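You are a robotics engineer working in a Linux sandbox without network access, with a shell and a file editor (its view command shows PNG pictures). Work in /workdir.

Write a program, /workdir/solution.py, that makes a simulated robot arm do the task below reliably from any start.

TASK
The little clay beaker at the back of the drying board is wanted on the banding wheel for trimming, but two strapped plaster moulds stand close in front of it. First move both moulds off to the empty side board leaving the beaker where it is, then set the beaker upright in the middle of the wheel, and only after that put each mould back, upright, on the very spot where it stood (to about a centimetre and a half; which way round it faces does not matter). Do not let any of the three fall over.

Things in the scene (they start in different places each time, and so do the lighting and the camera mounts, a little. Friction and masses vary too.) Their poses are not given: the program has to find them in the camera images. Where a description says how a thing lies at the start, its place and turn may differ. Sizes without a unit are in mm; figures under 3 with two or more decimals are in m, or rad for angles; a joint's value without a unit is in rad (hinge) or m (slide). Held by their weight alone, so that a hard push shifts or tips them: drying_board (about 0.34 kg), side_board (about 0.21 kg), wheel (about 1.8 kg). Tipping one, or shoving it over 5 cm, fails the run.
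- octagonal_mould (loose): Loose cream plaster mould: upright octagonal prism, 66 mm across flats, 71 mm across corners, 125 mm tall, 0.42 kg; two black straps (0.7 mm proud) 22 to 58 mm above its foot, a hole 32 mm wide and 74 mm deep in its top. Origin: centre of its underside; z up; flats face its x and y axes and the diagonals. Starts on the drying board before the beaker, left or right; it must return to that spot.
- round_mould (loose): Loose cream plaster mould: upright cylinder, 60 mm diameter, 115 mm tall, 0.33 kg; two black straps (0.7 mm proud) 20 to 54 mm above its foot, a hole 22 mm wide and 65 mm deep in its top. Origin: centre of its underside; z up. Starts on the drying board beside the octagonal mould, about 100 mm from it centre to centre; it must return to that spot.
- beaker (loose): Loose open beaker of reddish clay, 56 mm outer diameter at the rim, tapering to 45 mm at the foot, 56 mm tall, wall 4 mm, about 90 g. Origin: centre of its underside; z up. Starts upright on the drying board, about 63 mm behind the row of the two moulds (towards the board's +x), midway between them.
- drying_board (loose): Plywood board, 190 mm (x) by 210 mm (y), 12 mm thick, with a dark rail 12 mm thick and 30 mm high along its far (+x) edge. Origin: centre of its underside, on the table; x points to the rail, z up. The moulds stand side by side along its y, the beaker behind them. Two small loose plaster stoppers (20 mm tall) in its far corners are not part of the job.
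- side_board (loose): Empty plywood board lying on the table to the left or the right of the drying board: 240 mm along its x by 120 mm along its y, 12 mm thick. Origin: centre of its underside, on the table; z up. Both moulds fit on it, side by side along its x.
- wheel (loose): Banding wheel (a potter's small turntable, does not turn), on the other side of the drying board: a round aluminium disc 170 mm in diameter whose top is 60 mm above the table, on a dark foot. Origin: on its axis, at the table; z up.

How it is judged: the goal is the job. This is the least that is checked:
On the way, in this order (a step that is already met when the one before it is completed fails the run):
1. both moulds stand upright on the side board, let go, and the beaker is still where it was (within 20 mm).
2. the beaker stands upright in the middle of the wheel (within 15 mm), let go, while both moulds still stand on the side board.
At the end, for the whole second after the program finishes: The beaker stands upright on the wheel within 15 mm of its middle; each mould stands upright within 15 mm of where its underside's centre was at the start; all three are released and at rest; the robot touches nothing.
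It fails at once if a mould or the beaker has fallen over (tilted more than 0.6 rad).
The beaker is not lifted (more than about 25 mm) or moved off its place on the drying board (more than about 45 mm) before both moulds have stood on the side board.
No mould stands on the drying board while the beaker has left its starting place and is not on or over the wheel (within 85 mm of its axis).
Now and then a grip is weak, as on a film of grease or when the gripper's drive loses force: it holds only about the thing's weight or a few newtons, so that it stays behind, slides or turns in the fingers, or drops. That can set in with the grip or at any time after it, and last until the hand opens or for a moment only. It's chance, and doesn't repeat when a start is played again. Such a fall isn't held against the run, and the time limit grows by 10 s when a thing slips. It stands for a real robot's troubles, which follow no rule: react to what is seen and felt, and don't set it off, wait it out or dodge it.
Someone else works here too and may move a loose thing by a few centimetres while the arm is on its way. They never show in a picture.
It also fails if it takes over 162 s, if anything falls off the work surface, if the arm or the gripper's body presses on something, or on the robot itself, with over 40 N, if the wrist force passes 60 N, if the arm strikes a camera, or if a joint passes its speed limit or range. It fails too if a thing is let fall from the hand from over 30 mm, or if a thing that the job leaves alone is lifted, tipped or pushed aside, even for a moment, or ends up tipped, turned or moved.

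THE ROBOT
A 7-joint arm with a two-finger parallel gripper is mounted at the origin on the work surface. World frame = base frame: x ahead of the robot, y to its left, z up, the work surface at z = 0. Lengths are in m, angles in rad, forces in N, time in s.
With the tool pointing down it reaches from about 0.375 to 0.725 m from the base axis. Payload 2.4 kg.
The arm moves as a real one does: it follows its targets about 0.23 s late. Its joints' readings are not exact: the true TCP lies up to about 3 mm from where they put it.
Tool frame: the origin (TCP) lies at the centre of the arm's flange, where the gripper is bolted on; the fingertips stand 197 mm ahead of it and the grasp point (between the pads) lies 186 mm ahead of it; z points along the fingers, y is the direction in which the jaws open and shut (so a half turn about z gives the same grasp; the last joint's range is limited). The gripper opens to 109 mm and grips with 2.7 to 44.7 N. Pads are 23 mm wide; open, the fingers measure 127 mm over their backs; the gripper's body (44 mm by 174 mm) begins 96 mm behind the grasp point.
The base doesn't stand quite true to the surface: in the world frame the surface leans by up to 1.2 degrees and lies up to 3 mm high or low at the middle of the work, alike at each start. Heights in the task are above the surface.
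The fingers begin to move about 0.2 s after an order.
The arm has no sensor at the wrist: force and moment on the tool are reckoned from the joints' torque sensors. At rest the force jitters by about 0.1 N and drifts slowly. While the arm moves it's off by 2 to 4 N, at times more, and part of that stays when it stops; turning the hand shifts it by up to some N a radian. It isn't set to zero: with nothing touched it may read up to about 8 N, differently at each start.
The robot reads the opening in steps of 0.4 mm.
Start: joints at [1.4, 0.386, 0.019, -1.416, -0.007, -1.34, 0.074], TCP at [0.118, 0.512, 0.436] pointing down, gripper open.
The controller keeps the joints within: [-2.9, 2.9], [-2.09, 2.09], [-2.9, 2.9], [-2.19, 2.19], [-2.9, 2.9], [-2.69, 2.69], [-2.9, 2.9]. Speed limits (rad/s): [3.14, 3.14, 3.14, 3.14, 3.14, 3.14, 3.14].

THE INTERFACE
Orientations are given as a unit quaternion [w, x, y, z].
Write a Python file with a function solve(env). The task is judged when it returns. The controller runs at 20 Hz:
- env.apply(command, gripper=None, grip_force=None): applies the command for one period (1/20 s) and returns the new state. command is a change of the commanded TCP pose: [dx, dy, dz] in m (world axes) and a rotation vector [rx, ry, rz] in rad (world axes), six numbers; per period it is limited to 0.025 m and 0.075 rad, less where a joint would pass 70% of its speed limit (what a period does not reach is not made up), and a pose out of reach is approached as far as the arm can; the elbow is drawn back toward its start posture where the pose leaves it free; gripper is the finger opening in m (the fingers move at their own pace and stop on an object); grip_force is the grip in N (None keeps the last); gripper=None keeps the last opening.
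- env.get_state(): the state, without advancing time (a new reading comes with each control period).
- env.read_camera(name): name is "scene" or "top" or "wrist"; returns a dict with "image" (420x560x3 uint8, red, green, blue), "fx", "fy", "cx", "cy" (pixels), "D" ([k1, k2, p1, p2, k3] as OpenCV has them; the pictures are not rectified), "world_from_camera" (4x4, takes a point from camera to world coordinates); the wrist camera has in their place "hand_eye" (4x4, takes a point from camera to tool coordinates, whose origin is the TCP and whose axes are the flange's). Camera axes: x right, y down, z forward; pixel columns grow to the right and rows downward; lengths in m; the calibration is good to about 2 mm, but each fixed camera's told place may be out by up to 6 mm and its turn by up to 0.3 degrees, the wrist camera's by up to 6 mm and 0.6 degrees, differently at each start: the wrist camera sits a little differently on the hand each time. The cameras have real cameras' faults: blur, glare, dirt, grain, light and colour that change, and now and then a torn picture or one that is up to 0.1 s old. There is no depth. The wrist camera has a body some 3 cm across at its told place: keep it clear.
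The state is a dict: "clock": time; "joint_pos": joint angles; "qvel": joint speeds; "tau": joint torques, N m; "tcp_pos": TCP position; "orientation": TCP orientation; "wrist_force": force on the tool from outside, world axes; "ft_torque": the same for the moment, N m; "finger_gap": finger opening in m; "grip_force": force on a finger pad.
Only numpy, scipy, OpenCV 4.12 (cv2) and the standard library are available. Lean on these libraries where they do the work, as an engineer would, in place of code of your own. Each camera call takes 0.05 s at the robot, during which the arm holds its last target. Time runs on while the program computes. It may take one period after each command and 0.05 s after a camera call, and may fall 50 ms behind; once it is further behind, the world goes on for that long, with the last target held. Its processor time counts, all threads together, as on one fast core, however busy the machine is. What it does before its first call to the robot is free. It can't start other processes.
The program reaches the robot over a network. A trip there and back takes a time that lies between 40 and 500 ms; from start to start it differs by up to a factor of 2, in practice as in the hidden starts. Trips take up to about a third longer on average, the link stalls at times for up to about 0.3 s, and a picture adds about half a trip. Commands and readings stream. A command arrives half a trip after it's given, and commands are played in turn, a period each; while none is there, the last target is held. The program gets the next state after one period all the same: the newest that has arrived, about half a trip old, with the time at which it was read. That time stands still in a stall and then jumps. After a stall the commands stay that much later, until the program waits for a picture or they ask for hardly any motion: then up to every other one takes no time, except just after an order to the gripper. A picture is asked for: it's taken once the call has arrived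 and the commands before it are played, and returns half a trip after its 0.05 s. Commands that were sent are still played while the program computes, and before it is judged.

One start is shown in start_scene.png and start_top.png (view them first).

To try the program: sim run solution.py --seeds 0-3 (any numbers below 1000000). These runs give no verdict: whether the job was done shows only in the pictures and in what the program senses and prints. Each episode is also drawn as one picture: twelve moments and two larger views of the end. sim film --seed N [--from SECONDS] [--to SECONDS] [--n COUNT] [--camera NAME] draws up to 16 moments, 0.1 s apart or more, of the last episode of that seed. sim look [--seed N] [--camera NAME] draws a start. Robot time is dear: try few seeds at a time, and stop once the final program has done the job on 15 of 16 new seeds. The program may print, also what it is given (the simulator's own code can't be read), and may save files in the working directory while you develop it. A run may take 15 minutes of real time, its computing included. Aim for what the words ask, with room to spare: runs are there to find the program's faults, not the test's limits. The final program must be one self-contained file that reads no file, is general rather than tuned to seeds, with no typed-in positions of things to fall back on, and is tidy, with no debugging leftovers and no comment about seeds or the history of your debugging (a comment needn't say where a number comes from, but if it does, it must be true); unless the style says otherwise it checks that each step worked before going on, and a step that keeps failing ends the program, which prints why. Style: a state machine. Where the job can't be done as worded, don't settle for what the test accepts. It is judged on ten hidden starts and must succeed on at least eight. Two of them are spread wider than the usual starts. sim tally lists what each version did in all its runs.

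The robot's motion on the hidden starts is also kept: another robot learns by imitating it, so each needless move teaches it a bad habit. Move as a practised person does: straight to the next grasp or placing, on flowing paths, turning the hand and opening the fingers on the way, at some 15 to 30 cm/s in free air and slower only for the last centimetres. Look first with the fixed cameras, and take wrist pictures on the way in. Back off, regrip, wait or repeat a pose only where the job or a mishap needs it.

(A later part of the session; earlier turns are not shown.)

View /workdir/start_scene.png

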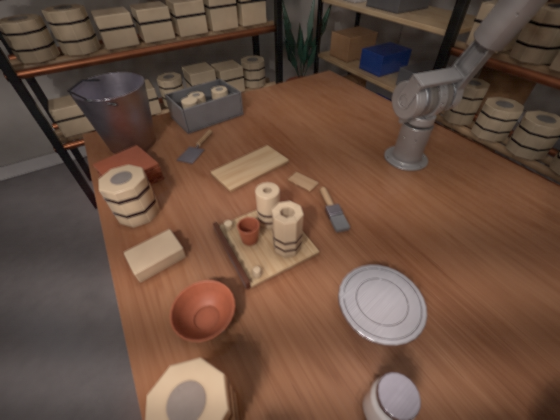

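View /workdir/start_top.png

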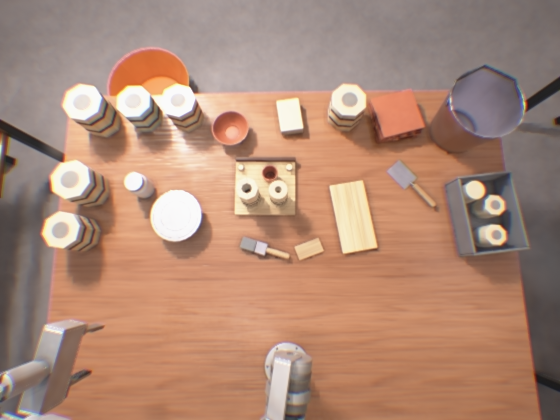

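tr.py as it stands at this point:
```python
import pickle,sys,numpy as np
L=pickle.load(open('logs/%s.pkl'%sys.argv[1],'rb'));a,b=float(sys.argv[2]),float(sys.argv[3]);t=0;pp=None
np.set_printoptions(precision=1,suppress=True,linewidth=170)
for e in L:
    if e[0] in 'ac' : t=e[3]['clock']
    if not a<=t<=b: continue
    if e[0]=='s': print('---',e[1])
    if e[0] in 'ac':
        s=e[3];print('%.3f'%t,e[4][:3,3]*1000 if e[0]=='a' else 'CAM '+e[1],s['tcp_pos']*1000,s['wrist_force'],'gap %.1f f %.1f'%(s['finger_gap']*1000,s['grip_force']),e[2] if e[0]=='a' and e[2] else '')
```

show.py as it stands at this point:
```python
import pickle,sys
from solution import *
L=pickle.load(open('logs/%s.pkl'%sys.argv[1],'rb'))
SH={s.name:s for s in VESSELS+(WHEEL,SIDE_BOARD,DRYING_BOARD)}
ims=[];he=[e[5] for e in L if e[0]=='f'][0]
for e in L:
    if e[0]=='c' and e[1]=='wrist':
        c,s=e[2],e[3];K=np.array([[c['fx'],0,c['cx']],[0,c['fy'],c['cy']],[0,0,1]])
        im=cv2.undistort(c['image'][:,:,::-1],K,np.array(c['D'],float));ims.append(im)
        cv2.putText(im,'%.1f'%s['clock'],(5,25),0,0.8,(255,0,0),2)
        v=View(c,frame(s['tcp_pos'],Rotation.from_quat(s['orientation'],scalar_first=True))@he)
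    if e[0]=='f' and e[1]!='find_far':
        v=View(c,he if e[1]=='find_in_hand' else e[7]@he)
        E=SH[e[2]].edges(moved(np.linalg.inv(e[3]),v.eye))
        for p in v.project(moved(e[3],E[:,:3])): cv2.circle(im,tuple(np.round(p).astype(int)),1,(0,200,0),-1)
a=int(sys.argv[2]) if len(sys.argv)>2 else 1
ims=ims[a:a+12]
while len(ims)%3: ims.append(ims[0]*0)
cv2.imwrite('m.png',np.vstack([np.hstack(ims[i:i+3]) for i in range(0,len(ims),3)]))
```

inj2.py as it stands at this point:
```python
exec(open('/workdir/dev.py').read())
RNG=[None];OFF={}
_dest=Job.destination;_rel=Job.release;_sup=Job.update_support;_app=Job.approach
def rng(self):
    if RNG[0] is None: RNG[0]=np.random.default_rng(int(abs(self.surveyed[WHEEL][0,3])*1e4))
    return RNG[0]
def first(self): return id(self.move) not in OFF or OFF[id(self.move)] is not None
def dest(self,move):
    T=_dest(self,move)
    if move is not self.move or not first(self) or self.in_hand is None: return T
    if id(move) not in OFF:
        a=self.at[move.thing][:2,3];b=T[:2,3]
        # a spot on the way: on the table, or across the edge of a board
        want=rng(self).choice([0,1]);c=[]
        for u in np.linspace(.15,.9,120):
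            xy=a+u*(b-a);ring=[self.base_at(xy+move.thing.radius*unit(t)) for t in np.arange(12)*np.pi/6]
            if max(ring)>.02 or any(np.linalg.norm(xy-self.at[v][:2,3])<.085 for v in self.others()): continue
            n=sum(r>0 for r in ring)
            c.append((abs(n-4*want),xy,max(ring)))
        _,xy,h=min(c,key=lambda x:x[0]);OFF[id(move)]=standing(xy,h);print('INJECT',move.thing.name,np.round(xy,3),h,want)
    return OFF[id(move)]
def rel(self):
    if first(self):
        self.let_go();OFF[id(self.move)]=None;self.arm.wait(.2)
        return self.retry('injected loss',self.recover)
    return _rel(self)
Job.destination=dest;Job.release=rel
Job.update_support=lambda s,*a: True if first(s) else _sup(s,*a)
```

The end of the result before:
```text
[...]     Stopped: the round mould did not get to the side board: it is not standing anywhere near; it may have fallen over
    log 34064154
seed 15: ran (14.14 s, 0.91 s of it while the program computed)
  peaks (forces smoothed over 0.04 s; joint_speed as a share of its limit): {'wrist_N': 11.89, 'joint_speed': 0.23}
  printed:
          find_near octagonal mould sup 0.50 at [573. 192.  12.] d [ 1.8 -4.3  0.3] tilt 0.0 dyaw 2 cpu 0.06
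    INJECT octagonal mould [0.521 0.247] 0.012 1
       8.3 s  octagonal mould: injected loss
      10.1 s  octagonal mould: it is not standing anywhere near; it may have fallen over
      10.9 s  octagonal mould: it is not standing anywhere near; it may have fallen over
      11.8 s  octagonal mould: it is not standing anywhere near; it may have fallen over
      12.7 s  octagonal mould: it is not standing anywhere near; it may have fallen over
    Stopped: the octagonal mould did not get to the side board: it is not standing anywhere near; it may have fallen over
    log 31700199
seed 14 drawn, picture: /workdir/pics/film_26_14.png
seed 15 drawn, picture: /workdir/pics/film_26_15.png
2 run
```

```bash
cd /workdir; python3 -c "
import pickle,cv2,numpy as np
r=[]
for t in ['34064154','31700199']:
    L=pickle.load(open('logs/%s.pkl'%t,'rb'));c=[e[2]['image'][:,:,::-1] for e in L if e[0]=='c'];r.append(np.hstack(c[-3:]))
cv2.imwrite('m.png',np.vstack(r))"
```

View /workdir/m.png

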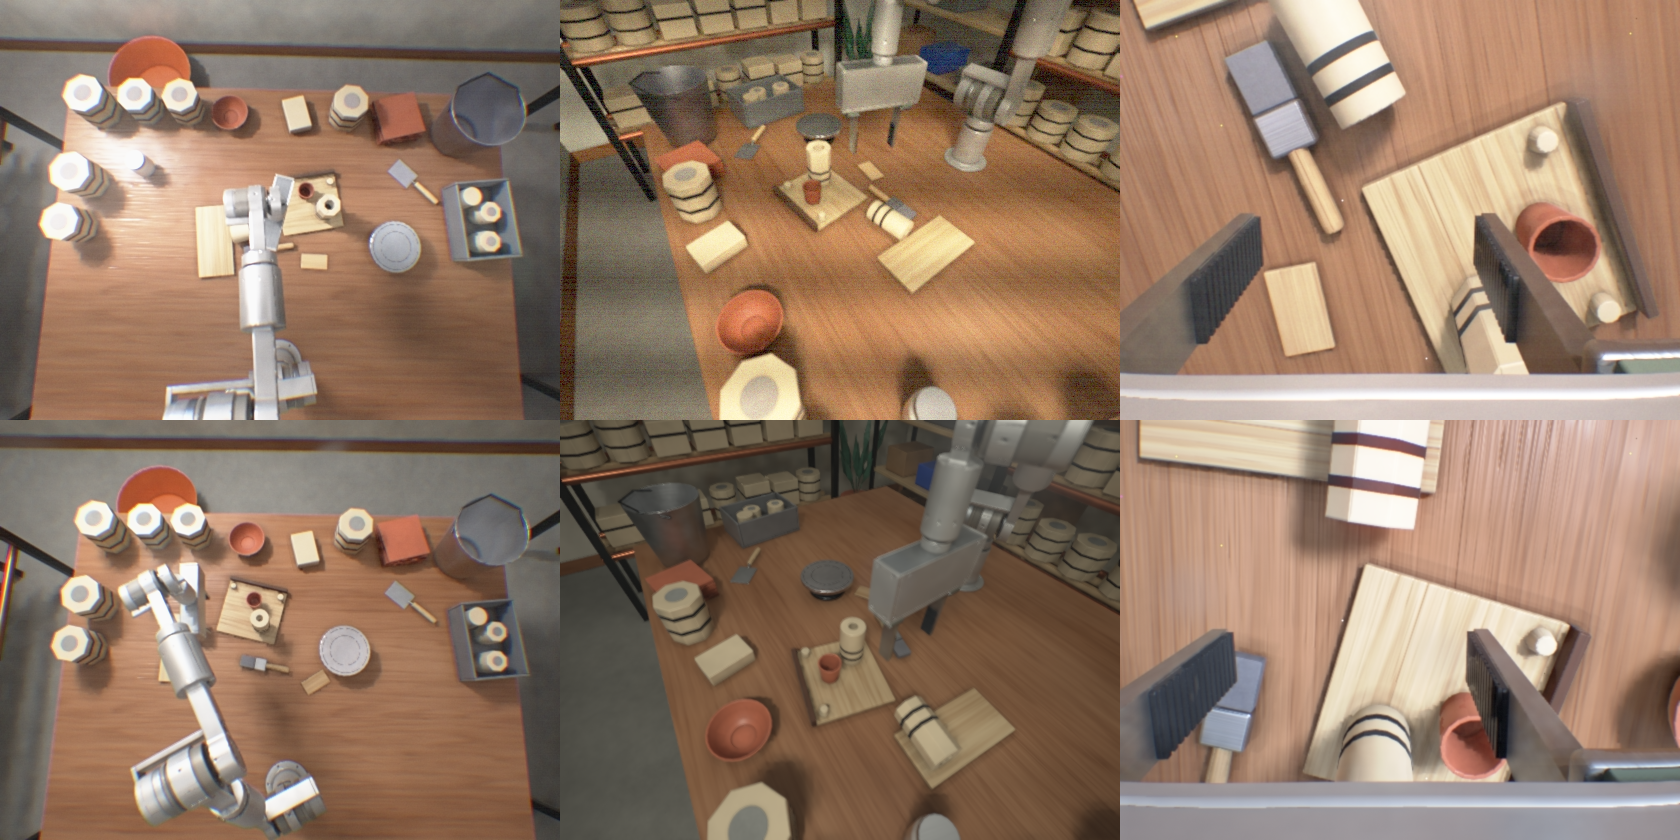

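```bash
cd /workdir; sed -i 's/want=rng(self).choice(\[0,1\])/want=int(move.thing is BEAKER and rng(self).random()<.5)/' inj2.py; sim run inj2.py --seeds 15-16 | grep -v find_in
```

```text
seed 15: ran (80.58 s, 1.67 s of it while the program computed)
  peaks (forces smoothed over 0.04 s; joint_speed as a share of its limit): {'wrist_N': 19.81, 'joint_speed': 0.35}
  printed:
          find_near octagonal mould sup 0.50 at [572. 192.  12.] d [ 1.3 -4.4  0.1] tilt 0.0 dyaw 2 cpu 0.04
    INJECT octagonal mould [0.491 0.277] 0.0 0
       8.3 s  octagonal mould: injected loss
          find_near octagonal mould sup 0.41 at [489. 284.   9.] d [-0.1  1.  -0. ] tilt 5.9 dyaw 0 cpu 0.03
          find_near side board sup 0.65 at [447. 386.  -1.] d [-1.1  1.8 -1.5] tilt 0.0 dyaw -0 cpu 0.04
          find_near octagonal mould sup 0.40 at [386. 392.  14.] d [-0.7  0.5  0.2] tilt 0.0 dyaw -0 cpu 0.03
      15.7 s  octagonal mould stands on the side board, 1.3 mm from its place
    INJECT round mould [0.516 0.289] 0.0 0
          find_near round mould sup 0.51 at [532.  95.  12.] d [ 0.6 -7.1  0.2] tilt 0.0 dyaw 0 cpu 0.02
      22.7 s  round mould: injected loss
          find_near round mould sup 0.57 at [516. 287.   0.] d [0.4 2.2 0.1] tilt 0.0 dyaw 0 cpu 0.02
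          find_near side board sup 0.71 at [449. 381.   2.] d [ 2.2 -5.6  1.1] tilt 0.0 dyaw 0 cpu 0.06
          find_near round mould sup 0.48 at [511. 376.  10.] d [-1.1 -1.7 -1.9] tilt 0.0 dyaw -0 cpu 0.03
      29.8 s  round mould stands on the side board, 1.1 mm from its place
    INJECT beaker [0.544 0.009] 0.0 0
          find_near beaker sup 0.48 at [612. 117.  12.] d [ 4.9 -7.1  0.2] tilt 0.0 dyaw 0 cpu 0.03
      36.7 s  beaker: injected loss
          find_near beaker sup 0.42 at [544.   9.   1.] d [2.4 2.9 0.4] tilt 0.0 dyaw -0 cpu 0.02
      43.0 s  beaker: the grip gave way while lifting
          find_near beaker sup 0.43 at [544.   8.  -1.] d [ 0.5 -1.  -1.2] tilt 0.0 dyaw 0 cpu 0.04
          find_near wheel sup 0.68 at [ 444. -186.   -0.] d [ 2.7 -8.9 -1.9] tilt 0.0 dyaw 0 cpu 0.03
          find_near beaker sup 0.50 at [ 446. -187.   60.] d [ 2.4 -2.3 -1.7] tilt 0.0 dyaw 20 cpu 0.03
          find_near wheel sup 0.63 at [ 443. -188.   -2.] d [-1.3 -2.2 -3.4] tilt 0.0 dyaw 0 cpu 0.03
      48.4 s  beaker stands on the wheel, 4.1 mm from its place
    INJECT round mould [0.518 0.29 ] 0.012 0
          find_near round mould sup 0.54 at [511. 375.  12.] d [-0.5 -1.2 -0.5] tilt 0.0 dyaw 0 cpu 0.03
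      56.5 s  round mould: injected loss
          find_near round mould sup 0.46 at [516. 288.   2.] d [-0.7  3.   0.5] tilt 9.7 dyaw 0 cpu 0.03
          find_near round mould sup 0.45 at [532. 101.  10.] d [-1.7  5.4 -2.3] tilt 0.0 dyaw -1 cpu 0.02
      64.1 s  round mould stands on the drying board, 6.3 mm from its place
    INJECT octagonal mould [0.489 0.281] 0.0 0
          find_near octagonal mould sup 0.47 at [385. 391.  14.] d [-0.4 -0.3  0.7] tilt 0.0 dyaw 0 cpu 0.05
      71.0 s  octagonal mould: injected loss
          find_near octagonal mould sup 0.51 at [489. 281.   0.] d [ 0.1  1.7 -0. ] tilt 0.0 dyaw -0 cpu 0.04
          find_near octagonal mould sup 0.43 at [572. 193.  12.] d [-3.2  1.4  0.4] tilt 0.0 dyaw 0 cpu 0.04
      78.0 s  octagonal mould stands on the drying board, 1.1 mm from its place
      78.8 s  done
    log 31700199
seed 16: ran (76.14 s, 1.49 s of it while the program computed)
  peaks (forces smoothed over 0.04 s; joint_speed as a share of its limit): {'wrist_N': 30.69, 'joint_speed': 0.48}; upsets: ['side_board was moved 20 mm at 5.6 s']
  printed:
          find_near round mould sup 0.53 at [ 588. -176.   12.] d [ 2.  -0.2 -0.5] tilt 0.0 dyaw 0 cpu 0.02
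    INJECT round mould [ 0.531 -0.25 ] 0.0 0
       8.8 s  round mould: injected loss
          find_near round mould sup 0.38 at [ 531. -260.    5.] d [-1.4 -0.8 -0.2] tilt 7.9 dyaw 0 cpu 0.02
          find_near side board sup 0.64 at [ 493. -397.    1.] d [22.3 -0.4 -0.7] tilt 0.0 dyaw 0 cpu 0.08
      14.6 s  the side board is 22 mm from where it was
          find_near round mould sup 0.41 at [ 433. -402.   11.] d [-0.7  4.7 -2.9] tilt 0.0 dyaw -0 cpu 0.03
      16.5 s  round mould stands on the side board, 4.3 mm from its place
    INJECT octagonal mould [ 0.567 -0.26 ] 0.0 0
          find_near octagonal mould sup 0.45 at [592. -72.  13.] d [5.6 1.4 0.9] tilt 0.0 dyaw 4 cpu 0.04
      23.2 s  octagonal mould: injected loss
          find_near octagonal mould sup 0.40 at [ 566. -265.    9.] d [-1.4 -1.6  0.3] tilt 8.7 dyaw 0 cpu 0.04
          find_near side board sup 0.71 at [ 486. -401.    1.] d [-6.7 -3.5 -0.4] tilt 0.0 dyaw -0 cpu 0.05
          find_near octagonal mould sup 0.38 at [ 548. -389.   14.] d [-1.3  2.9  0.9] tilt 0.0 dyaw 1 cpu 0.03
      30.2 s  octagonal mould stands on the side board, 4.2 mm from its place
    INJECT beaker [0.586 0.016] 0.0 0
          find_near beaker sup 0.45 at [ 656. -130.   11.] d [-2.3 -7.1 -0.4] tilt 0.0 dyaw 0 cpu 0.02
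      37.0 s  beaker: injected loss
          find_near beaker sup 0.37 at [581.  14.  -2.] d [-2.5 -3.9 -1.4] tilt 0.0 dyaw 0 cpu 0.03
          find_near wheel sup 0.62 at [509. 160.  -2.] d [ 0.4 -4.7 -2.4] tilt 0.0 dyaw 0 cpu 0.03
          find_near beaker sup 0.52 at [508. 158.  58.] d [-1.3 -0.5 -2.3] tilt 0.0 dyaw 0 cpu 0.02
          find_near wheel sup 0.61 at [507. 162.  -4.] d [-1.5  2.  -4.4] tilt 0.0 dyaw 0 cpu 0.02
      45.2 s  beaker stands on the wheel, 3.6 mm from its place
    INJECT octagonal mould [ 0.561 -0.293] 0.0 0
          find_near octagonal mould sup 0.46 at [ 547. -388.   14.] d [-0.3  0.3  0.8] tilt 0.0 dyaw 0 cpu 0.04
      52.3 s  octagonal mould: injected loss
          find_near octagonal mould sup 0.42 at [ 555. -296.    8.] d [-7.3 -2.  -0. ] tilt 10.5 dyaw 0 cpu 0.04
          find_near octagonal mould sup 0.44 at [593. -73.  12.] d [-0.4  0.9 -0.1] tilt 0.0 dyaw 0 cpu 0.03
      59.5 s  octagonal mould stands on the drying board, 1.6 mm from its place
    INJECT round mould [ 0.497 -0.308] 0.0 0
          find_near round mould sup 0.51 at [ 431. -400.   13.] d [-1.6  2.6 -0.5] tilt 0.0 dyaw 0 cpu 0.03
      66.0 s  round mould: injected loss
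          find_near round mould sup 0.46 at [ 494. -307.    0.] d [-0.7 -2.7  0.8] tilt 9.7 dyaw 0 cpu 0.02
          find_near round mould sup 0.40 at [ 589. -180.   10.] d [ 2.9 -3.2 -2. ] tilt 0.0 dyaw -15 cpu 0.03
      73.5 s  round mould stands on the drying board, 4.0 mm from its place
      74.3 s  done
    log 32045514
seed 15 drawn, picture: /workdir/pics/film_28_15.png
seed 16 drawn, picture: /workdir/pics/film_28_16.png
2 run
```

```bash
cd /workdir; rm VERB; sim run dev.py --seeds 20-27 | grep -v drawn; cat > pl.py <<'E'
import pickle,sys,cv2,numpy as np
L=pickle.load(open('logs/%s.pkl'%sys.argv[1],'rb'))
S={e[3]['clock']:e[3] for e in L if e[0] in 'ac'};t=np.array(sorted(S));P=np.array([S[k]['tcp_pos'] for k in t]);G=np.array([S[k]['finger_gap'] for k in t])
from scipy.interpolate import PchipInterpolator as I
tt=np.arange(t[0],t[-1],.025);f=I(t,P);v=np.linalg.norm(f(tt+.04)-f(tt-.04),axis=1)/.08
im=np.full((1200,1600,3),255,np.uint8)
for r in range(2):
    def pl(x,y,c): cv2.polylines(im,[np.c_[(x-r*23)*69,380+r*400-y].astype(np.int32)],False,c,1,16)
    pl(tt,v*1000,(0,0,255));pl(t,(P[:,2]-.2)*1500,(255,0,0));pl(t,G*1000,(0,150,0));pl(t,0*t,(0,0,0))
cv2.polylines(im,[np.c_[800-P[:,1]*1400,1190-(P[:,2]-.2)*1400].astype(np.int32)],False,(0,0,0),1,16)
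cv2.imwrite('m.png',im)
E
python3 pl.py $(ls -t logs | head -1 | cut -d. -f1)
```

View /workdir/m.png

```text
seed 20: ran (43.94 s, 0.77 s of it while the program computed)
  peaks (forces smoothed over 0.04 s; joint_speed as a share of its limit): {'wrist_N': 18.97, 'joint_speed': 0.23}; upsets: ['side_board was moved 26 mm at 2.1 s']
  printed:
       7.0 s  the side board is 26 mm from where it was
       9.0 s  octagonal mould stands on the side board, 1.2 mm from its place
      16.8 s  round mould stands on the side board, 1.9 mm from its place
      24.6 s  beaker stands on the wheel, 0.7 mm from its place
      33.4 s  round mould stands on the drying board, 1.8 mm from its place
      41.4 s  octagonal mould stands on the drying board, 0.1 mm from its place
      42.2 s  done
    log 34196644
seed 21: ran (43.83 s, 0.62 s of it while the program computed)
  peaks (forces smoothed over 0.04 s; joint_speed as a share of its limit): {'wrist_N': 13.96, 'joint_speed': 0.21}
  printed:
       9.2 s  round mould stands on the side board, 1.9 mm from its place
      17.3 s  octagonal mould stands on the side board, 0.8 mm from its place
      24.9 s  beaker stands on the wheel, 4.1 mm from its place
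      33.5 s  octagonal mould stands on the drying board, 0.7 mm from its place
      41.2 s  round mould stands on the drying board, 1.7 mm from its place
      42.0 s  done
    log 34123366
seed 22: ran (44.28 s, 0.75 s of it while the program computed)
  peaks (forces smoothed over 0.04 s; joint_speed as a share of its limit): {'wrist_N': 11.05, 'joint_speed': 0.34}
  printed:
       9.2 s  round mould stands on the side board, 1.5 mm from its place
      17.4 s  octagonal mould stands on the side board, 0.8 mm from its place
      25.1 s  beaker stands on the wheel, 1.9 mm from its place
      33.9 s  octagonal mould stands on the drying board, 1.2 mm from its place
      41.7 s  round mould stands on the drying board, 1.1 mm from its place
      42.5 s  done
    log 31374581
seed 23: ran (44.2 s, 0.97 s of it while the program computed)
  peaks (forces smoothed over 0.04 s; joint_speed as a share of its limit): {'wrist_N': 24.9, 'joint_speed': 0.47}; upsets: ['side_board was moved 27 mm at 5.9 s']
  printed:
       7.0 s  the side board is 32 mm from where it was
       9.0 s  round mould stands on the side board, 1.5 mm from its place
      17.0 s  octagonal mould stands on the side board, 0.8 mm from its place
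      24.4 s  beaker: lowered past its support's height without feeling it
      24.9 s  beaker stands on the wheel, 2.6 mm from its place
      33.5 s  octagonal mould stands on the drying board, 1.4 mm from its place
      41.7 s  round mould stands on the drying board, 1.3 mm from its place
      42.5 s  done
    log 33242163
seed 24: ran (46.29 s, 0.68 s of it while the program computed)
  peaks (forces smoothed over 0.04 s; joint_speed as a share of its limit): {'wrist_N': 14.39, 'joint_speed': 0.44}; upsets: ['side_board was moved 35 mm at 5.2 s']
  printed:
       7.9 s  the side board is 27 mm from where it was
       9.9 s  round mould stands on the side board, 0.5 mm from its place
      15.8 s  the side board is 15 mm from where it was
      17.7 s  octagonal mould stands on the side board, 1.6 mm from its place
      23.9 s  beaker: it slid 2 mm and swung 10 degrees in the fingers
      25.9 s  beaker: not seen standing at its place
      27.2 s  beaker stands on the wheel, 8.0 mm from its place
      36.0 s  octagonal mould stands on the drying board, 2.1 mm from its place
      43.6 s  round mould stands on the drying board, 1.8 mm from its place
      44.4 s  done
    log 33144604
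seed 25: ran (43.6 s, 0.64 s of it while the program computed)
  peaks (forces smoothed over 0.04 s; joint_speed as a share of its limit): {'wrist_N': 15.85, 'joint_speed': 0.43}
  printed:
       9.7 s  round mould stands on the side board, 0.9 mm from its place
      17.2 s  octagonal mould stands on the side board, 1.1 mm from its place
      24.9 s  beaker stands on the wheel, 3.1 mm from its place
      33.4 s  octagonal mould stands on the drying board, 1.6 mm from its place
      41.1 s  round mould stands on the drying board, 2.0 mm from its place
      41.9 s  done
    log 31716546
seed 26: ran (44.93 s, 0.62 s of it while the program computed)
  peaks (forces smoothed over 0.04 s; joint_speed as a share of its limit): {'wrist_N': 19.53, 'joint_speed': 0.3}
  printed:
       9.6 s  round mould stands on the side board, 3.3 mm from its place
      17.9 s  octagonal mould stands on the side board, 1.2 mm from its place
      25.3 s  beaker stands on the wheel, 1.3 mm from its place
      34.3 s  octagonal mould stands on the drying board, 1.0 mm from its place
      42.3 s  round mould stands on the drying board, 2.4 mm from its place
      43.0 s  done
    log 34615589
seed 27: ran (45.18 s, 0.8 s of it while the program computed)
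  peaks (forces smoothed over 0.04 s; joint_speed as a share of its limit): {'wrist_N': 16.69, 'joint_speed': 0.49}; upsets: ['side_board was moved 32 mm at 4.6 s']
  printed:
       7.6 s  the side board is 30 mm from where it was
      10.0 s  round mould stands on the side board, 1.0 mm from its place
      17.7 s  octagonal mould stands on the side board, 1.6 mm from its place
      25.7 s  beaker stands on the wheel, 1.9 mm from its place
      34.5 s  octagonal mould stands on the drying board, 2.3 mm from its place
      42.6 s  round mould stands on the drying board, 1.0 mm from its place
      43.4 s  done
    log 32053518
8 run
```

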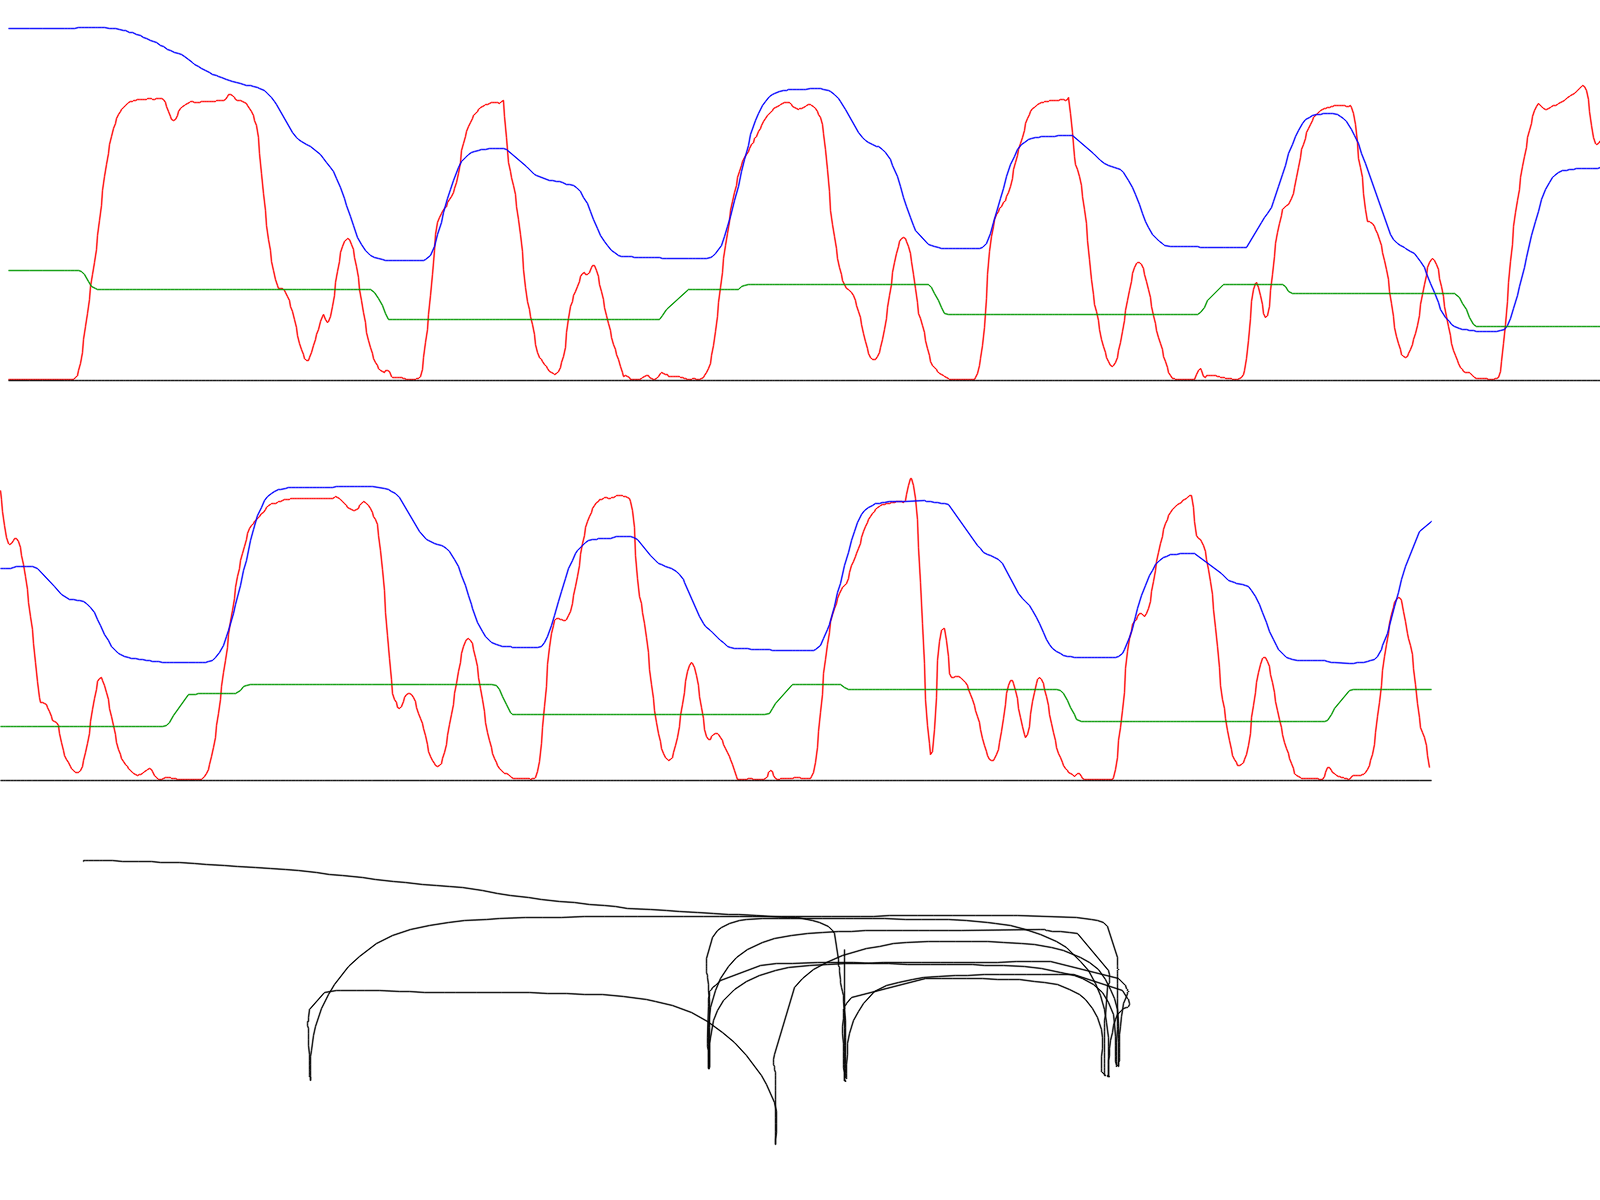

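```bash
cd /workdir; python3 tr.py 33242163 22.2 25; python3 tr.py 33144604 20.9 26 | cut -c1-120; python3 show.py 33144604 7
```

View /workdir/m.png

```text
22.217 [402.2 398.3 341.6] [433.3 337.9 343.2] [-2.9 -5.  -1. ] gap 53.2 f 10.0 
22.275 [397.4 407.6 341.6] [426.  352.4 343.3] [-3.7 -3.3 -2.4] gap 53.2 f 10.0 
22.308 [393.4 415.4 341.6] [421.8 360.5 343.3] [-4.5 -1.6 -1.9] gap 53.2 f 10.0 
22.375 [390.1 421.7 341.6] [414.1 375.4 343.3] [-4.2 -3.9  0.1] gap 53.2 f 10.0 
22.425 [387.7 426.4 341.2] [408.8 385.4 343.3] [-4.4 -3.4 -2.1] gap 53.2 f 10.0 
22.475 [386.1 429.5 340.2] [403.9 394.6 343.3] [-5.  -3.9 -0.5] gap 53.2 f 10.0 
22.525 [385.3 431.  338.2] [399.5 402.9 343.3] [-3.3 -3.2 -1. ] gap 53.2 f 10.0 
22.575 [385.1 431.6 335.2] [395.7 409.9 343.1] [-4.2 -4.6 -0.8] gap 53.2 f 10.0 
22.625 [385.1 431.6 331.2] [392.7 415.8 342.4] [-3.9 -4.  -1.2] gap 53.2 f 10.0 
22.675 [385.1 431.6 326.9] [390.3 420.4 341.1] [-5.4 -4.3  0.2] gap 53.2 f 10.0 
22.717 [385.1 431.6 322.9] [388.7 423.1 339.6] [-4.6 -4.5 -1.6] gap 53.2 f 10.0 
--- line_up
22.875 CAM wrist [386.7 429.5 331.1] [-2.9 -2.  -0. ] gap 53.2 f 10.0 
--- set_down
22.925 [385.1 431.6 319.9] [386.2 430.1 328. ] [-4.1 -3.  -1.5] gap 53.2 f 10.0 
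22.975 [384.2 431.2 319.3] [385.8 430.4 325.4] [-4.4 -1.8 -0.6] gap 53.2 f 10.0 
23.025 [383.3 430.9 317.3] [385.5 430.6 323.6] [-3.2 -2.3  0.1] gap 53.2 f 10.0 
23.075 [382.4 430.5 313.5] [385.2 430.7 322.2] [-3.6 -2.7  0. ] gap 53.2 f 10.0 
23.125 [382.4 430.5 307.5] [384.6 430.7 320.7] [-3.2 -2.5  0.2] gap 53.2 f 10.0 
23.175 [382.4 430.5 300.4] [384.  430.7 318.8] [-3.4 -2.6  0. ] gap 53.2 f 10.0 
23.217 [382.4 430.5 293.5] [383.5 430.7 316.4] [-3.9 -3.6  1. ] gap 53.2 f 10.0 
23.275 [382.4 430.5 288.3] [382.9 430.7 311.8] [-4.7 -4.1  1.3] gap 53.2 f 10.0 
23.325 [382.4 430.5 285.1] [382.5 430.8 306.9] [-3.3 -3.5  0.2] gap 53.2 f 10.0 
23.375 [382.4 430.5 283.1] [382.1 430.8 301.6] [-5.1 -2.5 -0.2] gap 53.2 f 10.0 
23.425 [382.4 430.5 282. ] [381.9 430.8 296.7] [-3.5 -2.7 -0.5] gap 53.2 f 10.0 
23.475 [382.4 430.5 281.3] [381.9 430.7 292.5] [-4.5 -2.4  1.1] gap 53.2 f 10.0 
23.525 [382.4 430.5 281.1] [381.9 430.5 289.2] [-3.8 -3.7  1.2] gap 53.2 f 10.0 
23.575 [382.4 430.5 281.1] [381.9 430.4 286.8] [-4.3 -3.5  1.6] gap 53.2 f 10.0 
23.625 [382.4 430.5 281.1] [381.9 430.  285.2] [-3.1 -2.6  1.9] gap 53.2 f 10.0 
23.675 [382.4 430.5 281.1] [381.9 429.8 284. ] [-3.7 -3.2  2. ] gap 53.2 f 10.0 
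23.725 [382.4 430.5 281.1] [382.  429.9 283.1] [-3.5 -3.1  1.7] gap 53.2 f 10.0 
23.767 [382.4 430.5 281.1] [382.  429.9 282.6] [-2.7 -3.1  1.8] gap 53.2 f 10.0 
23.825 [382.4 430.5 281.1] [382.  429.9 282.1] [-3.2 -3.9  1.4] gap 53.2 f 10.0 
23.867 [382.4 430.5 281.1] [382.  429.9 281.8] [-3.2 -4.4  1.9] gap 53.2 f 10.0 
23.925 [382.4 430.5 280.3] [382.  430.  281.6] [-3.4 -4.6  2.4] gap 53.2 f 10.0 
23.975 [382.4 430.5 279.5] [382.  430.  281.4] [-3.3 -4.9  2.2] gap 53.2 f 10.0 
24.025 [382.4 430.5 278.7] [382.  430.  281.2] [-3.4 -4.5  2.1] gap 53.2 f 10.0 
24.075 [382.4 430.5 277.9] [382.  430.  280.8] [-3.6 -4.9  2.3] gap 53.2 f 10.0 
24.125 [382.4 430.5 277.1] [382.  430.  280.3] [-3.9 -4.7  2.7] gap 53.2 f 10.0 
24.175 [382.4 430.5 276.3] [382.  430.  279.6] [-3.7 -3.4  2.5] gap 53.2 f 10.0 
24.225 [382.4 430.5 275.5] [382.  430.  278.9] [-3.3 -3.2  2.7] gap 53.2 f 10.0 
24.275 [382.4 430.5 274.7] [382.  430.  278.2] [-3.3 -2.8  1.2] gap 53.2 f 10.0 
24.325 [382.4 430.5 273.9] [382.  430.  277.5] [-3.6 -3.4  2. ] gap 53.2 f 10.0 
24.375 [382.4 430.5 273.1] [382.  430.1 277.1] [-4.  -4.   5.3] gap 53.2 f 10.0 
--- release
24.425 [382.4 430.5 277. ] [381.9 430.1 277. ] [-5.  -4.8  9.5] gap 53.2 f 10.0 {'gripper': 0.086}
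24.467 [382.4 430.5 277. ] [381.9 430.1 277. ] [-5.3 -5.4 10.9] gap 53.2 f 10.0 
24.525 [382.4 430.5 277. ] [381.9 430.1 277. ] [-5.5 -5.7 11.3] gap 53.2 f 10.0 
24.567 [382.4 430.5 277. ] [381.9 430.1 277. ] [-5.4 -5.6 11.3] gap 53.2 f 10.0 
24.625 [382.4 430.5 277. ] [381.9 430.1 277. ] [-5.4 -5.6 11.1] gap 53.2 f 10.0 
24.667 [382.4 430.5 277. ] [382.  430.3 276.6] [-3.1 -3.3  0.9] gap 54.3 f 0.0 
24.725 [382.4 430.5 277. ] [381.9 430.9 276.1] [-2.9 -4.2  1.4] gap 60.1 f 0.0 
24.775 [382.4 430.5 277. ] [381.5 430.9 276. ] [-4.2 -3.   0.8] gap 66.7 f 0.0 
24.917 CAM wrist [381.3 430.8 276. ] [-4.3 -2.8  0.9] gap 83.8 f 0.0 
--- approach
20.900 [654.6 -95.2 232.4] [653.8 -97.7 247. ] [0.8 0.1 2.5] gap 86.1 f 0.0 
20.950 [654.6 -95.2 232.4] [653.9 -97.1 242.6] [ 1.6 -0.7  1.6] gap 86.1 f 0.0 
21.008 [654.6 -95.2 232.4] [653.9 -96.7 238.8] [0.5 0.8 1.5] gap 86.1 f 0.0 
21.058 [654.6 -95.2 232.4] [654.  -96.4 236.7] [0.7 1.6 0.4] gap 86.1 f 0.0 
21.108 [654.6 -95.2 232.4] [654.1 -96.1 235.2] [0.7 1.3 1.1] gap 86.1 f 0.0 
21.117 [654.6 -95.2 232.4] [654.1 -96.  235. ] [0.5 1.6 0.8] gap 86.1 f 0.0 
21.117 [654.6 -95.2 232.4] [654.1 -96.  235. ] [0.5 1.6 0.8] gap 86.1 f 0.0 
21.117 [654.6 -95.2 232.4] [654.1 -96.  235. ] [0.5 1.6 0.8] gap 86.1 f 0.0 
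21.117 [654.6 -95.2 232.4] [654.1 -96.  235. ] [0.5 1.6 0.8] gap 86.1 f 0.0 
21.350 [654.6 -95.2 232.4] [654.1 -95.3 232.6] [0.5 1.4 0.7] gap 58.2 f 0.1 
21.400 [654.6 -95.2 232.4] [654.  -95.1 232.6] [-0.1  0.6  1.9] gap 53.9 f 9.9 
--- carry
21.458 [654.6 -95.2 232.4] [654.  -95.1 232.5] [-0.1  0.5  3. ] gap 53.9 f 9.9 
21.492 [654.6 -95.2 233. ] [654.  -95.1 232.5] [-0.3  0.6  4.4] gap 53.9 f 9.9 
21.550 [654.6 -95.2 234.8] [654.  -95.1 232.5] [-1.1  0.6  6.6] gap 53.9 f 9.9 
21.600 [654.6 -95.2 238.4] [654.1 -95.1 232.4] [-1.6  1.   8. ] gap 53.9 f 9.9 
21.658 [654.6 -95.2 243.8] [654.1 -95.  232.4] [-2.3  0.9 10. ] gap 53.9 f 9.9 
21.683 [654.3 -94.7 251. ] [654.2 -95.  232.4] [-2.4  1.  10.8] gap 53.9 f 9.9 
21.758 [653.5 -93.1 260. ] [654.2 -94.9 232.4] [-3.1  1.  11.8] gap 53.9 f 10.0 
21.800 [652.  -89.9 270.3] [654.2 -94.9 232.3] [-3.   1.1 11.4] gap 53.9 f 10.0 
21.858 [649.7 -85.2 281.1] [654.3 -95.  232.4] [-1.9  1.6  9.2] gap 53.9 f 10.0 
21.900 [646.6 -78.8 291.9] [654.3 -95.  232.5] [-0.5  1.1  5.5] gap 53.9 f 9.9 
21.958 [642.7 -70.9 302.8] [654.3 -95.1 232.7] [ 0.5  0.8 -0.4] gap 53.9 f 9.9 
22.008 [638.1 -61.4 313. ] [653.8 -95.3 234.3] [ 1.5  1.3 -1.7] gap 53.9 f 9.9 
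22.050 [632.7 -50.3 322. ] [652.8 -95.4 237.3] [ 2.1  1.3 -1.9] gap 53.9 f 9.9 
22.108 [626.8 -38.2 329.2] [652.  -94.9 244.4] [ 2.7  0.8 -2.2] gap 53.9 f 9.9 
22.158 [620.6 -25.5 334.7] [651.8 -93.9 252.5] [ 0.6  2.2 -1.6] gap 53.9 f 9.9 
22.200 [614.4 -12.8 338.3] [651.4 -92.4 260.2] [ 3.3  1.3 -1.3] gap 53.9 f 9.9 
22.242 [608.2  -0.1 340.1] [650.1 -89.8 268.5] [ 0.9 -1.1 -1.5] gap 53.9 f 9.9 
22.300 [602.   12.6 340.7] [647.6 -84.  280.4] [ 2.  -0.8 -0.8] gap 53.9 f 9.9 
22.358 [595.9  25.2 340.7] [644.8 -76.3 293.1] [ 0.2 -1.  -1.9] gap 53.9 f 9.9 
22.400 [589.7  37.9 340.7] [642.1 -69.6 301.6] [ 0.7 -0.1 -0.2] gap 53.9 f 9.9 
22.458 [583.5  50.6 340.7] [637.1 -58.4 312.2] [ 0.9  0.1 -0.4] gap 53.9 f 9.9 
22.508 [577.3  63.3 340.7] [632.3 -47.6 319.9] [ 0.6 -0.8 -0.9] gap 53.9 f 9.9 
22.550 [571.2  76.  340.7] [628.  -37.9 325.4] [ 0.9 -0.4 -0.3] gap 53.9 f 9.9 
22.608 [565.   88.6 340.7] [621.5 -23.9 331.4] [ 2.8 -0.2 -1.2] gap 53.9 f 9.9 
22.658 [558.8 101.3 340.7] [615.5 -11.7 335. ] [ 1.9  0.3 -0.3] gap 53.9 f 9.9 
22.683 [552.6 114.  340.7] [612.5  -5.5 336.4] [ 1.3 -0.3 -0.2] gap 53.9 f 9.9 
22.750 [546.4 126.7 340.7] [604.3  11.2 339. ] [ 1.6  0.2 -0.3] gap 53.9 f 9.9 
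22.808 [540.3 139.4 340.7] [597.1  25.9 340.3] [ 1.2  0.1 -1.1] gap 53.9 f 9.9 
22.858 [534.1 152.1 340.7] [590.9  38.5 341. ] [ 1.7  0.5 -0.9] gap 53.9 f 9.9 
22.908 [527.9 164.7 340.7] [584.8  51.2 341.5] [ 1.7 -0.3 -0.3] gap 53.9 f 9.9 
22.950 [522.  176.9 340.7] [579.6  61.9 341.7] [2.  0.4 0.7] gap 53.9 f 9.9 
23.008 [516.6 188.  340.7] [572.4  76.9 342. ] [0.9 0.5 0.3] gap 53.9 f 9.9 
23.058 [512.  197.5 340.7] [566.2  89.7 342.1] [ 1.6 -0.6  0.1] gap 53.9 f 9.9 
23.092 [508.1 205.4 340.7] [562.   98.4 342.2] [ 1.2  0.7 -0.7] gap 53.9 f 9.9 
23.150 [505.  211.8 340.7] [554.6 113.6 342.3] [ 1.6  0.9 -0.5] gap 53.9 f 9.9 
23.200 [502.7 216.5 340.3] [548.2 126.7 342.3] [1.4 0.5 0.3] gap 53.9 f 9.9 
23.233 [501.1 219.7 339.3] [544.  135.4 342.3] [ 1.5  1.1 -0.8] gap 53.9 f 9.9 
23.300 [500.4 221.3 337.3] [535.8 151.9 342.4] [1.1 0.2 0.5] gap 53.9 f 9.9 
23.350 [500.1 221.8 334.3] [529.9 163.8 342.4] [ 0.3 -0.3  0.8] gap 53.9 f 9.9 
23.408 [500.1 221.8 330.3] [523.4 176.9 342.4] [1.  1.9 0.1] gap 53.9 f 9.9 
23.458 [500.1 221.8 326. ] [518.3 186.9 342.4] [ 0.7 -0.7  0.5] gap 53.9 f 9.9 
23.508 [500.1 221.8 322. ] [513.8 195.7 342.3] [2.  1.  0.5] gap 53.9 f 9.9 
--- line_up
23.892 CAM wrist [500.2 220.  328.8] [0.8 1.7 0.7] gap 53.9 f 9.9 
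--- set_down
23.992 [500.1 221.8 319. ] [499.9 220.5 323.8] [1.8 1.3 0. ] gap 53.9 f 9.9 
24.033 [499.8 221.5 319. ] [499.9 220.6 322.5] [2.1 1.6 0.5] gap 53.9 f 9.9 
24.083 [498.8 220.7 319. ] [499.9 220.8 321.4] [0.6 1.8 0.4] gap 53.9 f 9.9 
24.125 [496.8 219.1 319. ] [499.9 220.9 320.7] [0.4 2.  0.7] gap 53.9 f 9.9 
24.192 [493.8 216.7 319. ] [499.7 221.  320. ] [0.2 1.8 1. ] gap 53.9 f 9.9 
24.217 [489.8 213.4 318.3] [499.6 221.  319.7] [0.4 1.7 1.2] gap 53.9 f 9.9 
24.292 [485.5 209.9 316.4] [499.  221.  317.8] [-0.1  1.8  0.4] gap 53.9 f 9.9 
24.333 [481.5 206.6 312.4] [498.1 220.7 316.9] [0.8 0.9 0. ] gap 53.9 f 9.9 
24.383 [478.5 204.2 306.2] [496.5 219.5 316.5] [ 0.4  1.9 -0. ] gap 53.9 f 9.9 
24.433 [476.5 202.6 298.9] [494.  217.4 316. ] [-0.9  2.8  1. ] gap 53.9 f 9.9 
24.492 [475.5 201.8 291.8] [490.2 214.4 314.6] [0.2 1.7 1.1] gap 53.9 f 9.9 
24.542 [475.1 201.5 286.5] [487.1 211.9 312.3] [2.7 2.3 0.6] gap 53.9 f 9.9 
24.583 [475.1 201.5 283.2] [484.7 209.9 309.4] [1.6 2.5 1.8] gap 53.9 f 9.9 
24.633 [475.1 201.5 281.2] [482.1 207.7 304.9] [0.5 1.  2. ] gap 53.9 f 9.9 
24.675 [475.1 201.5 280.1] [480.2 206.3 300.7] [0.8 1.4 0.6] gap 53.9 f 9.9 
24.742 [475.1 201.5 279.5] [477.9 204.5 294.5] [0.3 1.9 0.7] gap 53.9 f 9.9 
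24.792 [475.1 201.5 279.2] [476.7 203.5 291.2] [-0.   1.7  0.2] gap 53.9 f 9.9 
24.833 [475.1 201.5 279.2] [476.  203.  288.7] [2.  1.2 0.8] gap 53.9 f 9.9 
24.892 [475.1 201.5 279.2] [475.4 202.4 285.8] [1.4 1.  2.1] gap 53.9 f 9.9 
24.925 [475.1 201.5 279.2] [475.2 202.2 284.4] [0.  0.7 1.6] gap 53.9 f 9.9 
24.983 [475.1 201.5 279.2] [475.  201.8 282.6] [-0.   0.6  1.3] gap 53.9 f 9.9 
25.042 [475.1 201.5 279.2] [474.9 201.6 281.4] [-0.1  0.4  1.7] gap 53.9 f 9.9 
25.092 [475.1 201.5 279.2] [475.1 201.5 281.1] [1.5 0.6 3.3] gap 53.9 f 9.9 
25.142 [475.1 201.5 279.2] [475.3 201.5 280.9] [1.2 1.3 4.2] gap 53.9 f 9.9 
25.192 [475.1 201.5 278.4] [475.4 201.5 280.8] [1.1 1.3 5.5] gap 53.9 f 9.9 
25.242 [475.1 201.5 277.6] [475.5 201.5 280.6] [0.9 1.6 5.5] gap 53.9 f 9.9 
--- release
25.292 [475.1 201.5 280.3] [475.7 201.5 280.4] [1.  0.7 5.1] gap 53.9 f 9.9 {'gripper': 0.086}
25.333 [475.1 201.5 280.3] [475.8 201.5 280.3] [1.4 0.5 6.5] gap 53.9 f 9.9 
25.392 [475.1 201.5 280.3] [475.9 201.5 280.2] [2.1 0.3 7.7] gap 53.9 f 9.9 
25.442 [475.1 201.5 280.3] [475.8 201.5 280.2] [2.  0.1 7.6] gap 53.9 f 9.9 
25.492 [475.1 201.5 280.3] [475.8 201.5 280.2] [1.9 0.4 7.8] gap 53.9 f 9.9 
25.517 [475.1 201.5 280.3] [475.8 201.5 280.2] [2.  0.6 8. ] gap 53.9 f 9.9 
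25.575 [475.1 201.5 280.3] [475.7 201.4 280.1] [2.3 0.7 3.4] gap 54.3 f 0.1 
25.642 [475.1 201.5 280.3] [474.1 200.9 279.2] [1.  1.3 0.7] gap 60.9 f 0.0 
25.692 [475.1 201.5 280.3] [474.  200.9 279.2] [0.7 1.1 1.6] gap 67.5 f 0.0 
25.892 CAM wrist [474.  201.  279.2] [1.5 0.8 3.2] gap 85.4 f 0.0 
--- approach
25.942 [475.1 201.5 280.3] [474.  200.9 279.2] [1.4 1.  3.1] gap 85.7 f 0.0 
26.000 [475.1 201.5 280.9] [474.1 200.9 279.2] [1.1 1.4 3.2] gap 85.7 f 0.0
```

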